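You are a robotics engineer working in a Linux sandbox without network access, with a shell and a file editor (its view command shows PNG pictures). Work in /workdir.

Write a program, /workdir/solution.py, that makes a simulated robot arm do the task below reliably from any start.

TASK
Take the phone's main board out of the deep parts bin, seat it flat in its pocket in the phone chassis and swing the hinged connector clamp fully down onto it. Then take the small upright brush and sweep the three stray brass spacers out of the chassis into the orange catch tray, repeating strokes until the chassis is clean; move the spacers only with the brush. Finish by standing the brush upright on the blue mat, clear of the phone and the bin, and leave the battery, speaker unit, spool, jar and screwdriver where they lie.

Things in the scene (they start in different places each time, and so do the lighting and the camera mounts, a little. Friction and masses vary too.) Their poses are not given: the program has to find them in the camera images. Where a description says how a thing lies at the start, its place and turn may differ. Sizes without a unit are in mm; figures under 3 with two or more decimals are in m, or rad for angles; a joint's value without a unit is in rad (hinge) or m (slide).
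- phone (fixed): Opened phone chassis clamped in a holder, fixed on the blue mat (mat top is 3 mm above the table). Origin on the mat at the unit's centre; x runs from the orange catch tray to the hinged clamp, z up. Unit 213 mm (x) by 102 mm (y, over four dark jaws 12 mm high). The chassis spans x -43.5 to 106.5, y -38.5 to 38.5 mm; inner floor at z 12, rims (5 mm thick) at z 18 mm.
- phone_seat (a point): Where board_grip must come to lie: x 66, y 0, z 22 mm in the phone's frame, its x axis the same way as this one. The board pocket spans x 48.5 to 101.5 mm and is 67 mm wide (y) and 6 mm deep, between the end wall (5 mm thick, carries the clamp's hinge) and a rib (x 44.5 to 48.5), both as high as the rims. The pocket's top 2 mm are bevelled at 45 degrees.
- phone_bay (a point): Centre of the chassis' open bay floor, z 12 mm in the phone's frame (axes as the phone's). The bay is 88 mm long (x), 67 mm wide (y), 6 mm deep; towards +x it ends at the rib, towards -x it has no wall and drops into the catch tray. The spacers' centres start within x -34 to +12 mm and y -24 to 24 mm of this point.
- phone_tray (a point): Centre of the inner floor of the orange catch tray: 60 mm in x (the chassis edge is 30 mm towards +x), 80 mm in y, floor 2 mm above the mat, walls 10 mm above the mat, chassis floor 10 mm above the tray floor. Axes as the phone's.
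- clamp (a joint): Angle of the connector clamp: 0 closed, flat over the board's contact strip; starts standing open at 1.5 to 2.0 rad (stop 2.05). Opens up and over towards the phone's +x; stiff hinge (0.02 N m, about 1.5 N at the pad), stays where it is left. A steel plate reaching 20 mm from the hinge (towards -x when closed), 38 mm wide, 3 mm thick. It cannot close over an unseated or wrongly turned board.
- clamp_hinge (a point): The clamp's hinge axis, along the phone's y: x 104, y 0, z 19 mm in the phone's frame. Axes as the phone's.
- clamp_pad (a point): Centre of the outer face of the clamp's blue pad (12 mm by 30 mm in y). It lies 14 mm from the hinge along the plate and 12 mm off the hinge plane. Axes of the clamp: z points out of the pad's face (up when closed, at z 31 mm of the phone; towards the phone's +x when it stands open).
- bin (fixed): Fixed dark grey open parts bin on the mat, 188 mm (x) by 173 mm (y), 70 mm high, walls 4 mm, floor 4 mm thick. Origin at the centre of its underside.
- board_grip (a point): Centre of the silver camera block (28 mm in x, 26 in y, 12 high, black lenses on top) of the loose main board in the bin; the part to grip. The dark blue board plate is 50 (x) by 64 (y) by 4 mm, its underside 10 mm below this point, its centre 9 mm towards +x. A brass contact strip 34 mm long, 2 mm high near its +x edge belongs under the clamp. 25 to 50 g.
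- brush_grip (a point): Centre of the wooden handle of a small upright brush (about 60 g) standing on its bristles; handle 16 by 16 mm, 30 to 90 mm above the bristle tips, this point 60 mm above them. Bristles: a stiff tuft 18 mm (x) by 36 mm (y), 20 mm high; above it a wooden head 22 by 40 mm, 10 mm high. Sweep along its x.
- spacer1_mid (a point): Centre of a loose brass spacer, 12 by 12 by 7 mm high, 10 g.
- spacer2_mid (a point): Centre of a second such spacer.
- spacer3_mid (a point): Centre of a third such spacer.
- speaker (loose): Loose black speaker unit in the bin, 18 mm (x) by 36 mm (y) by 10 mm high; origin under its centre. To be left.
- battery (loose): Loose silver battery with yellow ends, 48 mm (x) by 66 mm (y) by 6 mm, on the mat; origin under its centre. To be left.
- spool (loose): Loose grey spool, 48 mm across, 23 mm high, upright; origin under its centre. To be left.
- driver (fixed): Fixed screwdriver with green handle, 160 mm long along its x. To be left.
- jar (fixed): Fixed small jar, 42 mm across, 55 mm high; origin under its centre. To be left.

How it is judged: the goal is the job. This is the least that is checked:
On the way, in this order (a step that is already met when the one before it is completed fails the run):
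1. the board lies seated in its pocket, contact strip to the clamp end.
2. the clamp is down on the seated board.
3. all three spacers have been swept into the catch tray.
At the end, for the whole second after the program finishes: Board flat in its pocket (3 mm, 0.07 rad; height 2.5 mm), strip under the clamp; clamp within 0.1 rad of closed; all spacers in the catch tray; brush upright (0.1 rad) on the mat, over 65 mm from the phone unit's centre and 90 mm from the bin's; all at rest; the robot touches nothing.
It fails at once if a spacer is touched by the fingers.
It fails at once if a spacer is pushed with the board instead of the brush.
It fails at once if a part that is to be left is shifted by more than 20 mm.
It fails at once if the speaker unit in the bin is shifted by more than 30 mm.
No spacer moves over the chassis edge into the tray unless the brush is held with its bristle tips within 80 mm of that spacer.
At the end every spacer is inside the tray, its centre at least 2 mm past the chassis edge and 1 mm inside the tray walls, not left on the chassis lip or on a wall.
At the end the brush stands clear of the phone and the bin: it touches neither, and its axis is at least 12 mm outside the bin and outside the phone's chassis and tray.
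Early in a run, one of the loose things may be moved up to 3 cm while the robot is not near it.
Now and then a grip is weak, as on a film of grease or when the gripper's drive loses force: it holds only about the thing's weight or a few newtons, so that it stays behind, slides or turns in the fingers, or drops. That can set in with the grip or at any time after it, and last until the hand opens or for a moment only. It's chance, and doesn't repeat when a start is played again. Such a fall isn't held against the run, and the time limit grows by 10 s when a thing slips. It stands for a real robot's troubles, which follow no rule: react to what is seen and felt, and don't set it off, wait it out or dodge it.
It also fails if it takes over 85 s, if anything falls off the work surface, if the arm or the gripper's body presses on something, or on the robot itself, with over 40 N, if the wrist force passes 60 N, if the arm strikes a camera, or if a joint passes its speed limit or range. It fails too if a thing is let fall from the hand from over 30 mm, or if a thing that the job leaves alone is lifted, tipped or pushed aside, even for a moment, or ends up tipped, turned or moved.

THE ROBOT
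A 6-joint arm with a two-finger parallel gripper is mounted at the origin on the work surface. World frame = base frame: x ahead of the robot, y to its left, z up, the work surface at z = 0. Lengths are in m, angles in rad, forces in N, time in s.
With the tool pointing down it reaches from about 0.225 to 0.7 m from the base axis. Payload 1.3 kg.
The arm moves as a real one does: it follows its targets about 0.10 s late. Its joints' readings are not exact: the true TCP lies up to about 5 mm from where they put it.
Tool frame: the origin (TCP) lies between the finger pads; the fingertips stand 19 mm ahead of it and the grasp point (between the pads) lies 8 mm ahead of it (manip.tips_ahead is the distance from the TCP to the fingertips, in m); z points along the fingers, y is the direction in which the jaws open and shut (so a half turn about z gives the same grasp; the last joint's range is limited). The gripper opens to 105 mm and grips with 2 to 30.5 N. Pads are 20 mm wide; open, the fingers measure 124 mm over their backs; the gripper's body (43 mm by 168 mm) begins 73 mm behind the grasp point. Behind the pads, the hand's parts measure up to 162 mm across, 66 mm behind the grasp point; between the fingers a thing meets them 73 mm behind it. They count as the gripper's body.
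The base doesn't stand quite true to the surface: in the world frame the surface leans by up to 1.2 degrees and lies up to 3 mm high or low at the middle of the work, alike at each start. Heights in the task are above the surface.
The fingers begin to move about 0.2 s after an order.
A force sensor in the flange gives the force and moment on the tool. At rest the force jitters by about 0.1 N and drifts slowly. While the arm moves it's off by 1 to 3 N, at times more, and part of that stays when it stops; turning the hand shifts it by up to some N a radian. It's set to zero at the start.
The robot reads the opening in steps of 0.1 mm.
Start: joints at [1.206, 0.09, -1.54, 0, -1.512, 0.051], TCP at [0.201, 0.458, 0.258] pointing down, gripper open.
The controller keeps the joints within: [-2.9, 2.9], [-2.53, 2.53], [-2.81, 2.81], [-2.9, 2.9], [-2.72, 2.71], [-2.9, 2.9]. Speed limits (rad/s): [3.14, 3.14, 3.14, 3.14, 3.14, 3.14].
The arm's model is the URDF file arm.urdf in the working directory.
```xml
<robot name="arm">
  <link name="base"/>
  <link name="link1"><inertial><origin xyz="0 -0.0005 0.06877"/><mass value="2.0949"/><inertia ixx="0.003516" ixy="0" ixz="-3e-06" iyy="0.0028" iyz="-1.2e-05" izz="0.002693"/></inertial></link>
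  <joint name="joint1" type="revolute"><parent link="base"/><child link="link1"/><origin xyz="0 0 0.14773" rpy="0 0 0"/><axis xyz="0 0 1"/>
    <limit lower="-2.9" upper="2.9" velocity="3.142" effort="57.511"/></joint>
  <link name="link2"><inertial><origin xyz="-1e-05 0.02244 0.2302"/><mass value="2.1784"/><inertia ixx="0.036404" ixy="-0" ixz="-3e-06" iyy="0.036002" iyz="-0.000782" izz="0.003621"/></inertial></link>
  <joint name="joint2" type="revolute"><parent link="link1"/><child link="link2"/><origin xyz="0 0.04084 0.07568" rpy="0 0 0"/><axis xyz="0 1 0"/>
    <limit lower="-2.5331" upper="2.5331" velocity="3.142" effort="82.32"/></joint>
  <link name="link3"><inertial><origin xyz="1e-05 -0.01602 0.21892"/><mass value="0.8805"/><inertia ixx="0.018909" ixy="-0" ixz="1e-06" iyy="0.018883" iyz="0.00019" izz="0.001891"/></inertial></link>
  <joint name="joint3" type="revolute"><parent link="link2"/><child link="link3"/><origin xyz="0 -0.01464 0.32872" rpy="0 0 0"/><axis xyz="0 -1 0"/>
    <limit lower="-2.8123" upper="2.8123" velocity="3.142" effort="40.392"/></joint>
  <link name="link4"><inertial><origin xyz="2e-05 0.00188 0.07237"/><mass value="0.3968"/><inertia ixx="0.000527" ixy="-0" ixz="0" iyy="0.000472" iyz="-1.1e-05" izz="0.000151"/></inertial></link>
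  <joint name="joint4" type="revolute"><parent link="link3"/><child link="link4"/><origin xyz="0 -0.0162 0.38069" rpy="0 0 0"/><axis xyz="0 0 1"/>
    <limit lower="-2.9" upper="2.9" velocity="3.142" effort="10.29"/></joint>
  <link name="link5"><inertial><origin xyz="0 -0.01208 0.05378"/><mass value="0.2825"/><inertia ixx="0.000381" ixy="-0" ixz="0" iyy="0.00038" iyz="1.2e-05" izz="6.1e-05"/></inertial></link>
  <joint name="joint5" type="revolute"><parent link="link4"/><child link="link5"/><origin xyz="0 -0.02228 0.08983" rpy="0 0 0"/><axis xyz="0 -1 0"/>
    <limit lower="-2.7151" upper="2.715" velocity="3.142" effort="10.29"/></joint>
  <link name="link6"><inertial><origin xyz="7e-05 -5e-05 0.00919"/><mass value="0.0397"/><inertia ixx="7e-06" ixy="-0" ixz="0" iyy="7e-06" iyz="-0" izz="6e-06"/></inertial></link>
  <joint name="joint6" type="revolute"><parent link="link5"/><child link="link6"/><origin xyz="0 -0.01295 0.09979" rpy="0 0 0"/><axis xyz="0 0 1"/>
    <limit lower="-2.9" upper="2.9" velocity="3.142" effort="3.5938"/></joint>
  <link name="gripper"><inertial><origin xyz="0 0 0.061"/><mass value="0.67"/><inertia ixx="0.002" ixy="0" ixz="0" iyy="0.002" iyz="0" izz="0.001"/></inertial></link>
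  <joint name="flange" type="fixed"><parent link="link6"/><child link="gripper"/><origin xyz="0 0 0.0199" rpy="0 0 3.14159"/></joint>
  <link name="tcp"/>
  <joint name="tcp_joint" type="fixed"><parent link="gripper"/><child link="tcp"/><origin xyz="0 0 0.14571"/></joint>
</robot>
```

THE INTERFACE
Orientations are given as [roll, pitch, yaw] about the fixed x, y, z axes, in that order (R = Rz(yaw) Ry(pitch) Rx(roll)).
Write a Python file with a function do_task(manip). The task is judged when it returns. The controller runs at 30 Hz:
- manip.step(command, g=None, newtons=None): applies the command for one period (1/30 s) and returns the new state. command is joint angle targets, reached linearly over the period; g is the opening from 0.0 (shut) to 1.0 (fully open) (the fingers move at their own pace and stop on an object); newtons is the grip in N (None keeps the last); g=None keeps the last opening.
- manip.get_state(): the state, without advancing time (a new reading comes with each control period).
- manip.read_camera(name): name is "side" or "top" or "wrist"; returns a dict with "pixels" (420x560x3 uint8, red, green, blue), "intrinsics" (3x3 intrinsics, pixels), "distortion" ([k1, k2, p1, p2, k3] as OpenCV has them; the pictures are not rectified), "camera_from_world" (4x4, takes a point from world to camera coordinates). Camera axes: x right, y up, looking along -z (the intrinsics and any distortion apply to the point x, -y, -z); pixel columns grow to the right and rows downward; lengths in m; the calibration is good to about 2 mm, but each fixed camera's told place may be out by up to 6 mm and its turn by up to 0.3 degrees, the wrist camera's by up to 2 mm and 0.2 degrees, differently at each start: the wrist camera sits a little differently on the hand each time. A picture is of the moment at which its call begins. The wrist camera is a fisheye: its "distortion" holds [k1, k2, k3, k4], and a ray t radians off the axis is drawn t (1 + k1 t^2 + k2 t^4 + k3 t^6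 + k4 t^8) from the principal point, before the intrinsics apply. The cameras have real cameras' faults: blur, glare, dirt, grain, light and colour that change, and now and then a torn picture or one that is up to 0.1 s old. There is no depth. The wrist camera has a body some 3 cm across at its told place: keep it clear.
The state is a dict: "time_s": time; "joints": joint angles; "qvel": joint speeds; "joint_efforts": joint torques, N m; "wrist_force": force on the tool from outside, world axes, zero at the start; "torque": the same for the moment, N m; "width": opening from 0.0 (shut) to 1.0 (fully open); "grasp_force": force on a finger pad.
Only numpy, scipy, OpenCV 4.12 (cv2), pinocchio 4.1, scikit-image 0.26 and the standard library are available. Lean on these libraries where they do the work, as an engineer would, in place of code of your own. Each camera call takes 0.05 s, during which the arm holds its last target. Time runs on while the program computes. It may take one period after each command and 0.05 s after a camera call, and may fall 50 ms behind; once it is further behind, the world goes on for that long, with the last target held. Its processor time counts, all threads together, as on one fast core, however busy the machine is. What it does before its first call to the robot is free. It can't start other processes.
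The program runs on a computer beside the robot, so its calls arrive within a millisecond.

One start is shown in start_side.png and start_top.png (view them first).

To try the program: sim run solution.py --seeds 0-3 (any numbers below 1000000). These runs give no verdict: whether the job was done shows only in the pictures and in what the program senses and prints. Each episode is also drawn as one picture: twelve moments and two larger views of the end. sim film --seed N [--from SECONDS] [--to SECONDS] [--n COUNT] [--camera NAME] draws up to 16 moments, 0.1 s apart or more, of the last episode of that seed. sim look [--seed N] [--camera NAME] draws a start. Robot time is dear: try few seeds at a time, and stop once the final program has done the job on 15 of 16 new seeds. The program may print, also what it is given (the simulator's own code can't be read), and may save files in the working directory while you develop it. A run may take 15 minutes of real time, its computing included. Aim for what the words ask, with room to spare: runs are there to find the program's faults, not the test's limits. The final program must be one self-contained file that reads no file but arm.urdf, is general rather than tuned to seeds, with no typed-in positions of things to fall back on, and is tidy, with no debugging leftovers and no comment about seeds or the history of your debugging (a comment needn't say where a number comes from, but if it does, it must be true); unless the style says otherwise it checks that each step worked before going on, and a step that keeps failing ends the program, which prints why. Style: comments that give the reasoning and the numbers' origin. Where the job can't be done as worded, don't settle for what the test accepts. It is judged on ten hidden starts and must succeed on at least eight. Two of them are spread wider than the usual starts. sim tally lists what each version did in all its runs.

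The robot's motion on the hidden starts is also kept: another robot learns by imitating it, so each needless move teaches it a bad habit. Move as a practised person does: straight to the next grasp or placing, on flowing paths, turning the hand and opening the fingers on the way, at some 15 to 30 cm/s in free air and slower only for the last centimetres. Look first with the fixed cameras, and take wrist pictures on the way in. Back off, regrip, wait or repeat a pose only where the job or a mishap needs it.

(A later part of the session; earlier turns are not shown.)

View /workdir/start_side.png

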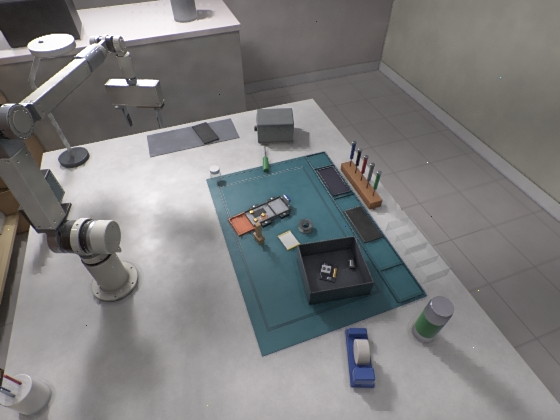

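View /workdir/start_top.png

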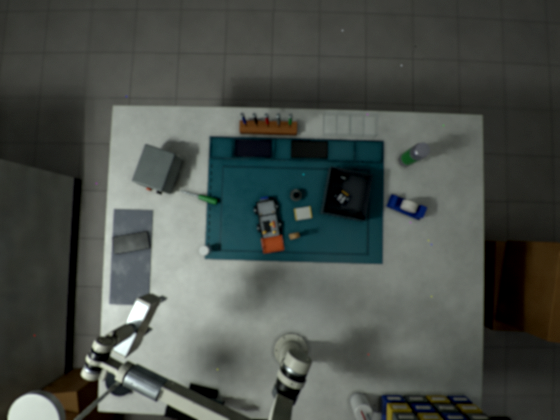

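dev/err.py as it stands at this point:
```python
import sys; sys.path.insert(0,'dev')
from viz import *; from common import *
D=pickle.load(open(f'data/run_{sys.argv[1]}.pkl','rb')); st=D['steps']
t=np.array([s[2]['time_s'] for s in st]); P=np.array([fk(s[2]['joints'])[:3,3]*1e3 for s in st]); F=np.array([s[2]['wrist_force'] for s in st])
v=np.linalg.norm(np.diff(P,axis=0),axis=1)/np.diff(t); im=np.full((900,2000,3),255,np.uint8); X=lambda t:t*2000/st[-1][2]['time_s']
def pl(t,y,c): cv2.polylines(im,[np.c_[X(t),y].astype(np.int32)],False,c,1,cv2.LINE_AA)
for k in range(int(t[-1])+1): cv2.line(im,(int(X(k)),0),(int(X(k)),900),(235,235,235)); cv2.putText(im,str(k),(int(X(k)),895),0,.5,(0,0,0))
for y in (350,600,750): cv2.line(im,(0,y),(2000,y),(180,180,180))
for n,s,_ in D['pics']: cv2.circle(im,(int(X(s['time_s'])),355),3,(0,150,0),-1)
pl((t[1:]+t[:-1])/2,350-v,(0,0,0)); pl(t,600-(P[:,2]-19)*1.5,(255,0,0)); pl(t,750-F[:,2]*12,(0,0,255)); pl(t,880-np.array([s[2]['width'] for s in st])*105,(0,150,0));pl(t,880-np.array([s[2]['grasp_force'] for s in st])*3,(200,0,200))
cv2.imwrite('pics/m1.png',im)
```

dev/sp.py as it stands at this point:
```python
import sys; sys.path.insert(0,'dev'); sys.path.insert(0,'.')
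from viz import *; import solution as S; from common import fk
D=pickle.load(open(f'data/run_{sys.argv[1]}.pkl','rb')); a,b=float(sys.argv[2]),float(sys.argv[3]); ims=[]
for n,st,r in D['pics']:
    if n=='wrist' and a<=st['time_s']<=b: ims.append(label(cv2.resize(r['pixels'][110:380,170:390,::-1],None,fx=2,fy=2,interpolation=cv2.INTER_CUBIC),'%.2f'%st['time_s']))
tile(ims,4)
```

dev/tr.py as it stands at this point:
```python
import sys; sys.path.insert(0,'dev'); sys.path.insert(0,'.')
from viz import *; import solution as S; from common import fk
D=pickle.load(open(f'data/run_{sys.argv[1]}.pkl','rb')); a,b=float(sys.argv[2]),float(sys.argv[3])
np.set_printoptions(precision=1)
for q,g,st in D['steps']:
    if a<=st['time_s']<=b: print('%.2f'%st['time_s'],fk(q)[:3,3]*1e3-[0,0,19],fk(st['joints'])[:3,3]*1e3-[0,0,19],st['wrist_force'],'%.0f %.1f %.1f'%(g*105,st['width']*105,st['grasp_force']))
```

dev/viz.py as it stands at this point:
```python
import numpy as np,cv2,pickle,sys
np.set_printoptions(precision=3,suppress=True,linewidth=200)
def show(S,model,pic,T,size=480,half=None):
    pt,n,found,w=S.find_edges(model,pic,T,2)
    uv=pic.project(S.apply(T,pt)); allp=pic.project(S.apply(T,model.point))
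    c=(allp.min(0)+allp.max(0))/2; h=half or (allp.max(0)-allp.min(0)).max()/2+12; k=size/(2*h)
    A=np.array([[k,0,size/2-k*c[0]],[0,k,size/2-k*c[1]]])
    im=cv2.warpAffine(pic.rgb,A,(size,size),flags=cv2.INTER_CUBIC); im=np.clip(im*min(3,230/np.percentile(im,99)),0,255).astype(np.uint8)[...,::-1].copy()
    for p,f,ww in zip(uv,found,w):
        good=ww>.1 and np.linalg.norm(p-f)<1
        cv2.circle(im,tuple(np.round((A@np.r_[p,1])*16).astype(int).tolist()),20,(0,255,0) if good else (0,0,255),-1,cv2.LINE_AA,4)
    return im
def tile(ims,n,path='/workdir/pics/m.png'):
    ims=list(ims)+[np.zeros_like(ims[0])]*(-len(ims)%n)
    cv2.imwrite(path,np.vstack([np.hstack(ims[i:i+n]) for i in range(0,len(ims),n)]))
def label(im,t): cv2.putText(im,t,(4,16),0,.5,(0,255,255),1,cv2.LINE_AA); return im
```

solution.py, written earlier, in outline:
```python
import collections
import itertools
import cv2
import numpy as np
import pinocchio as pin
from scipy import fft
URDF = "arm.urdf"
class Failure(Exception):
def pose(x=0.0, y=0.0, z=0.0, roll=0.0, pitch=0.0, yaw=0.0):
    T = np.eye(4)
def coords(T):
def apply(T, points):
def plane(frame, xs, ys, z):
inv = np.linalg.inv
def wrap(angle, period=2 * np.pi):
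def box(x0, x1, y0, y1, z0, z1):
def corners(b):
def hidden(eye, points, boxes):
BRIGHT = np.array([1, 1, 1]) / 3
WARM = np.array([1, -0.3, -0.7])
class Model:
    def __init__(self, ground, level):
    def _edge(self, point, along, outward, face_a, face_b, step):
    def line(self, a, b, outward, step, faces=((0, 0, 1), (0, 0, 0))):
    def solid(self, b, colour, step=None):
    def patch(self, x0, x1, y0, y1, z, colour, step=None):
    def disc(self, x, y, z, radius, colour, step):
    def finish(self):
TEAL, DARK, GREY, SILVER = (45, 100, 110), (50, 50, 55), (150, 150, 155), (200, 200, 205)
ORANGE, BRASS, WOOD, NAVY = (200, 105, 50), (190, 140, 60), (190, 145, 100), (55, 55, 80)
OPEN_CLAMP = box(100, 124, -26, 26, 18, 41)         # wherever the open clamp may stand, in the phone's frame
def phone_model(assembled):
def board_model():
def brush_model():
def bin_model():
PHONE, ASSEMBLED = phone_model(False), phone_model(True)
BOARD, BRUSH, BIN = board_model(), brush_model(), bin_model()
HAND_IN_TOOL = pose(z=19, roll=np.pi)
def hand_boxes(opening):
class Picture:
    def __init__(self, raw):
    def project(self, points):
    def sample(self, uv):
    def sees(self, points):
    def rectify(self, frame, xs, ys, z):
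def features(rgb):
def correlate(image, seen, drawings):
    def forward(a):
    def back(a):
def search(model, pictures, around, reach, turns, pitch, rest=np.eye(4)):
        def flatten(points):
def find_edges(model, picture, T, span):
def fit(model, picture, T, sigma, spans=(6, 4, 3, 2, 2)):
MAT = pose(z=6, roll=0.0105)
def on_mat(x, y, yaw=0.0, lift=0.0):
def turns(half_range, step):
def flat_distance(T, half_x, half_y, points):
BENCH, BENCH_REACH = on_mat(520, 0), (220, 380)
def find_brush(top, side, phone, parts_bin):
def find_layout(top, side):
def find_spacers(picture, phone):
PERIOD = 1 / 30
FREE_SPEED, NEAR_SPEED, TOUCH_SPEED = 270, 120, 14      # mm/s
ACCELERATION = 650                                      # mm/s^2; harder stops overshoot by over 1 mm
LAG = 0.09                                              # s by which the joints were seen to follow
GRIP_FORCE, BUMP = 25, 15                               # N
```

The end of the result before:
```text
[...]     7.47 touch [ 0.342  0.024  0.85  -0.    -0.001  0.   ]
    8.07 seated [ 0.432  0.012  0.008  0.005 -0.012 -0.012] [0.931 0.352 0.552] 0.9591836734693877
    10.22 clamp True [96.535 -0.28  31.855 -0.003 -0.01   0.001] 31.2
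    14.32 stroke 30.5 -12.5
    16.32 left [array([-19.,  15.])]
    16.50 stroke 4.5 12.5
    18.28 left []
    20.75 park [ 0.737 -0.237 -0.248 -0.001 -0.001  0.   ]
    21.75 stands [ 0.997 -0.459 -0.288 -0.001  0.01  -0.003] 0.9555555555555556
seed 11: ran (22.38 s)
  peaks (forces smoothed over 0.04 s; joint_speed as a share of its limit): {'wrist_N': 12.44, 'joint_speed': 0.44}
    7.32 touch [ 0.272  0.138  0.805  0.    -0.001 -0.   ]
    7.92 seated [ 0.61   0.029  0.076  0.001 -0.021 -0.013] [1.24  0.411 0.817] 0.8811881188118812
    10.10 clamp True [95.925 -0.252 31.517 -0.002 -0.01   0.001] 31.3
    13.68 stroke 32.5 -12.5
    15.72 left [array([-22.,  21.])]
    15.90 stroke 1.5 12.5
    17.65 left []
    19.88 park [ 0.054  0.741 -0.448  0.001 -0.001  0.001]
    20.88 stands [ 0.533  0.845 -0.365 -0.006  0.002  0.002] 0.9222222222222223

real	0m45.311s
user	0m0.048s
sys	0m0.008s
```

```bash
cd /workdir; awk '/^seed 6/,/^seed 7/' /tmp/o.txt | tail -28; python3 dev/err.py 6; python3 dev/sp.py 6 12.5 20; python3 dev/tr.py 6 13.4 15.4 | awk 'NR%2'
```

View /workdir/pics/m.png

View /workdir/pics/m1.png

```text
    7.25 touch [ 0.228  0.215  0.013 -0.    -0.001  0.   ]
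    7.88 phone (array([ 561.921, -108.439,    5.267,    0.01 ,   -0.001,   -0.054]), np.float64(0.4))
    7.88 seated [ 0.899  0.403  0.2    0.011 -0.011 -0.015] [1.484 0.754 0.915] 0.9292929292929293
    10.17 clamp True [93.839 -0.22  29.926 -0.001 -0.01   0.   ] 30.4
    10.83 glimpse brush [628.601  16.798  -0.338] 0.66
    11.05 glimpse brush [625.984  16.834  -0.275] 0.76
    11.43 measure brush (array([631.769,  14.58 ,  12.959,   0.01 ,   0.004,  -0.316]), np.float64(6.8))
    11.75 measure brush (array([629.201,  15.365,   9.671,   0.01 ,   0.004,  -0.297]), np.float64(3.5))
    12.23 gripped [ -1.078  -0.038 -50.384  -0.001   0.003   0.   ] 52.0 15.810965162764136 24.998741447925568
    12.43 held [ -1.139  -0.195 -50.393  -0.002   0.003   0.005] 0.86
    12.43 glimpse phone [ 2.212  0.52  -0.001] 0.86 [array([-31., -21.]), array([-30.,  22.]), array([  7., -16.])]
    12.92 held [ -1.096  -0.407 -50.434  -0.002   0.003   0.01 ] 0.88
    12.92 glimpse phone [ 2.12   0.555 -0.005] 0.88 [array([-30.,  24.]), array([-32., -21.]), array([  7., -16.])]
    12.92 stroke 30.5 -12.5
    13.53 held [ -1.335  -0.227 -50.406  -0.002   0.003   0.005] 0.8
    13.53 phone (array([ 562.437, -108.262,    6.982,    0.01 ,    0.   ,   -0.056]), np.float64(2.1))
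    14.92 phone (array([ 562.288, -107.85 ,    6.557,    0.01 ,    0.001,   -0.056]), np.float64(1.7))
    14.92 left [array([-28.,  22.])]
    15.10 stroke -4.5 12.5
    15.70 held [ -1.431  -0.029 -50.349  -0.003   0.002   0.013] 0.38
    15.70   wide [  2.037   0.    -52.746  -0.005  -0.078   0.006] 0.94
    15.70 phone (array([ 562.541, -108.109,    6.965,    0.009,    0.002,   -0.052]), np.float64(2.1))
    16.92 phone (array([ 562.626, -107.797,    6.697,    0.009,    0.002,   -0.054]), np.float64(1.8))
    16.92 left []
    17.80 held [  1.768  -0.363 -52.724  -0.006  -0.079   0.008] 0.84
    18.78 park [ 0.4    0.573 -0.979  0.001 -0.001  0.   ]
    19.75 stands [ 1.53   0.953  0.251 -0.001 -0.012 -0.007] 0.9795918367346939
seed 7: ran (25.18 s)
13.40 [ 590.8 -123.7   86.6] [ 593.8 -120.2   97.2] [ 3.4 -6.9 -1.6] 0 15.8 25.0
13.47 [ 590.4 -123.6   79.7] [ 593.5 -123.2   94.6] [ 2.9 -6.7  0.2] 0 15.8 25.0
13.53 [ 590.  -123.5   75.1] [ 593.1 -123.6   89.2] [ 3.3 -5.7 -0.9] 0 15.8 25.0
13.65 [ 591.4 -123.7   76.3] [ 590.7 -123.1   78.7] [ 3.6 -6.2 -1.5] 0 15.8 25.0
13.72 [ 592.7 -123.8   77.3] [ 590.9 -123.2   77.2] [ 3.9 -6.5 -0.9] 0 15.8 25.0
13.78 [ 593.4 -123.8   76.2] [ 591.3 -123.3   76.9] [ 3.6 -6.3  0. ] 0 15.8 25.0
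13.85 [ 593.9 -123.8   73.6] [ 591.7 -123.3   75.9] [ 4.  -6.5 -0.1] 0 15.8 25.0
13.92 [ 594.2 -123.6   71.6] [ 592.4 -123.4   73.8] [ 3.2 -6.6 -1. ] 0 15.8 25.0
13.98 [ 593.3 -123.5   71.4] [ 592.9 -123.5   71.6] [ 3.2 -5.3 -1.1] 0 15.8 25.0
14.05 [ 588.4 -123.    71.5] [ 593.5 -123.8   71.2] [ 4.  -6.1  0.2] 0 15.8 25.0
14.12 [ 580.7 -122.3   71.7] [ 591.2 -123.5   69.8] [ 4.2 -6.2  0.9] 0 15.8 25.0
14.18 [ 573.3 -122.1   72.5] [ 584.3 -122.3   68.8] [ 4.4 -5.6 -0.6] 0 15.8 25.0
14.25 [ 566.8 -122.3   73.3] [ 576.9 -121.5   69.1] [ 3.9 -6.4 -1.1] 0 15.8 25.0
14.32 [ 560.5 -122.2   73.7] [ 570.1 -121.4   70. ] [ 3.4 -4.9 -0.4] 0 15.8 25.0
14.38 [ 553.8 -121.8   73.4] [ 563.7 -121.4   70.9] [ 2.5 -6.9 -0.1] 0 15.8 25.0
14.45 [ 546.9 -121.3   73.1] [ 557.2 -121.2   71.1] [ 2.8 -4.6 -0.9] 0 15.8 25.0
14.52 [ 540.1 -120.9   73. ] [ 550.4 -120.7   70.9] [ 3.5 -5.6  0.4] 0 15.8 25.0
14.58 [ 533.5 -120.5   73.2] [ 543.5 -120.3   70.7] [ 4.3 -5.9 -0.1] 0 15.8 25.0
14.65 [ 526.9 -120.1   73.3] [ 536.8 -120.    70.7] [ 4.3 -6.8 -0.5] 0 15.9 7.1
14.72 [ 520.3 -119.7   73.2] [ 530.4 -119.7   71.1] [ 4.8 -5.9  0.1] 0 15.9 4.9
14.78 [ 513.5 -119.3   72.9] [ 523.8 -119.4   71.2] [ 3.2 -5.4 -0.8] 0 15.8 25.0
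14.85 [ 509.4 -119.    72.9] [ 517.1 -119.    71. ] [ 2.7 -6.1 -0.7] 0 15.8 25.0
14.92 [ 508.9 -119.    73. ] [ 511.7 -118.7   70.9] [ 2.4 -6.  -1.1] 0 15.8 25.0
15.03 [ 509.4 -118.9   73.3] [ 509.3 -118.7   72. ] [ 3.9 -6.6 -0.5] 0 15.8 25.0
15.10 [ 509.5 -118.7   76.7] [ 509.4 -118.7   72.2] [ 4.1 -6.  -0.8] 0 15.8 25.0
15.17 [ 510.5 -118.3   82.4] [ 507.9 -118.5   73. ] [ 3.4 -6.  -1.4] 0 15.8 25.0
15.23 [ 515.  -116.9   86.5] [ 508.  -118.4   76.9] [ 3.5 -5.8 -0.9] 0 15.8 25.0
15.30 [ 521.9 -113.2   87.2] [ 511.8 -118.3   82.9] [ 2.8 -7.4 -1.4] 0 15.8 25.0
15.37 [ 531.  -107.9   84.3] [ 519.3 -116.    89. ] [ 3.3 -6.2  0.6] 0 15.8 25.0
```

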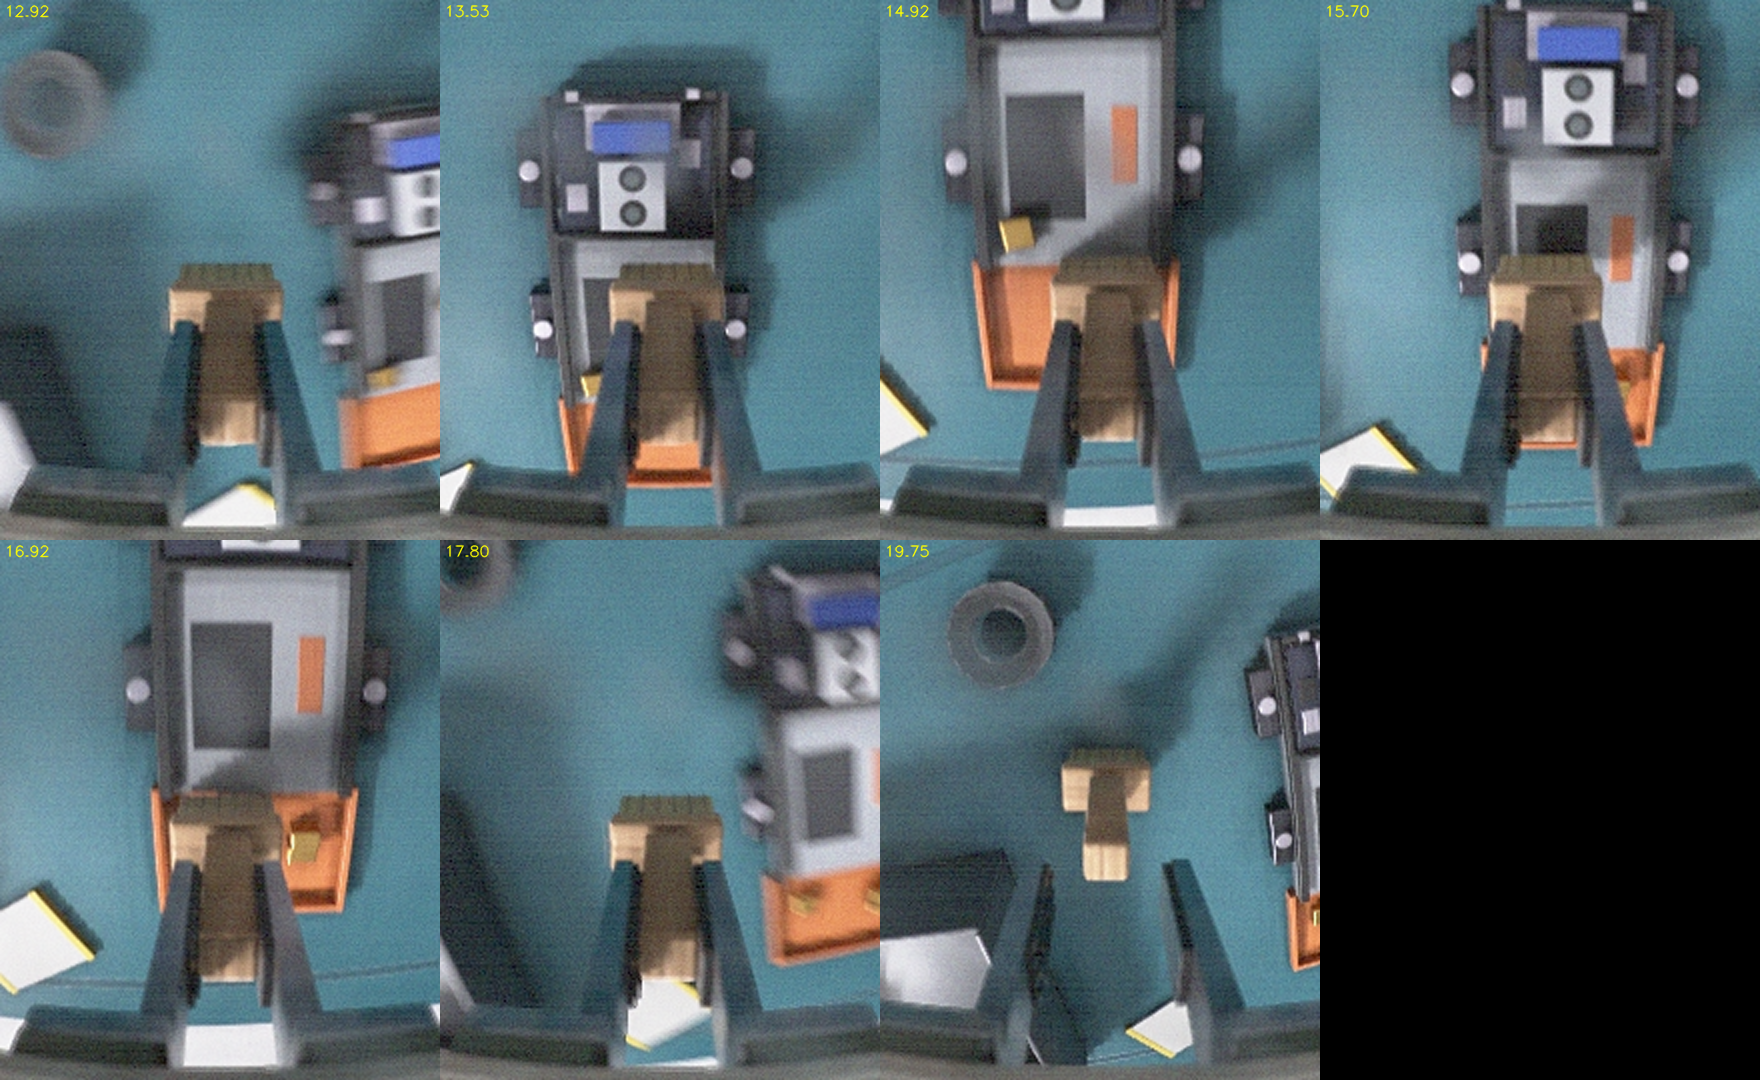

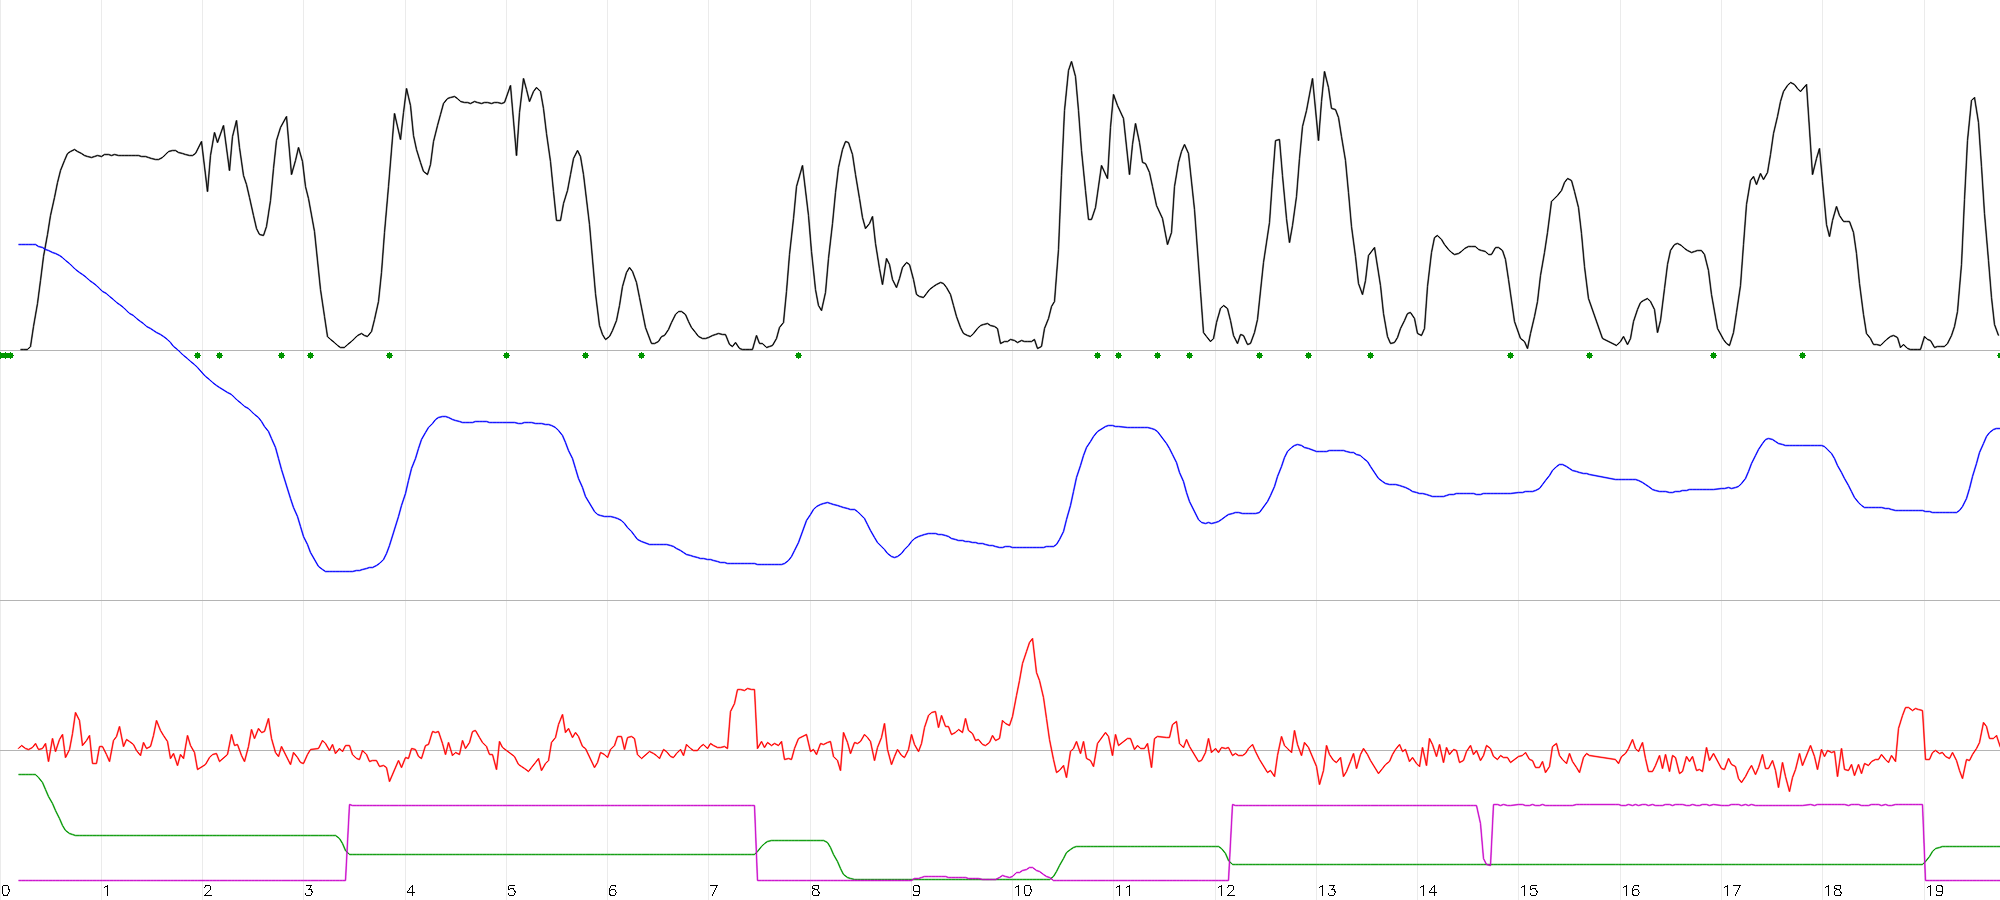

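```bash
cd /workdir; cat > dev/spv.py <<'E'
import sys; sys.path.insert(0,'dev'); sys.path.insert(0,'.')
from viz import *; import solution as S
ims=[]
for s in sys.argv[1:]:
    D=pickle.load(open(f'data/run_{s}.pkl','rb'))
    for i,ph,r,hand,bl in ([D['sp'][0]]+D['sp'][-3:] if len(D['sp'])>3 else []):
        p=S.Picture(D['pics'][i][2]); p.hand=hand; p.blockers=bl
        xs, ys = np.arange(-47.0, 44), np.arange(-33.0, 34); raw=p.rectify(ph,xs,ys,17); seen=p.sees(S.plane(ph,xs,ys,17).reshape(-1,3)).reshape(raw.shape[:2])
        bare=raw[seen&(xs>-40)[:,None]]; im=raw/np.median(bare[bare[:,2]>=np.percentile(bare[:,2],70)],axis=0); R,G,B=np.moveaxis(im,2,0); y=(G-B)-.6*(R-G)
        a=raw.astype(np.uint8)[...,::-1].copy(); b=np.zeros_like(a); b[...,1]=np.clip(y*600,0,255); b[...,2]=(y>.1)*200; b[...,0]=~seen*150
        for x,yy in S.find_spacers(p,ph)[0]: cv2.circle(a,(int(yy+33),int(x+47)),1,(0,0,255),-1)
        ims.append(label(cv2.resize(np.hstack([a,b])[::-1,::-1],None,fx=1.8,fy=1.8),s))
tile(ims,8)
E
python3 dev/spv.py 0 1 2 3 4 5 6 7 8 9 10 11
```

View /workdir/pics/m.png

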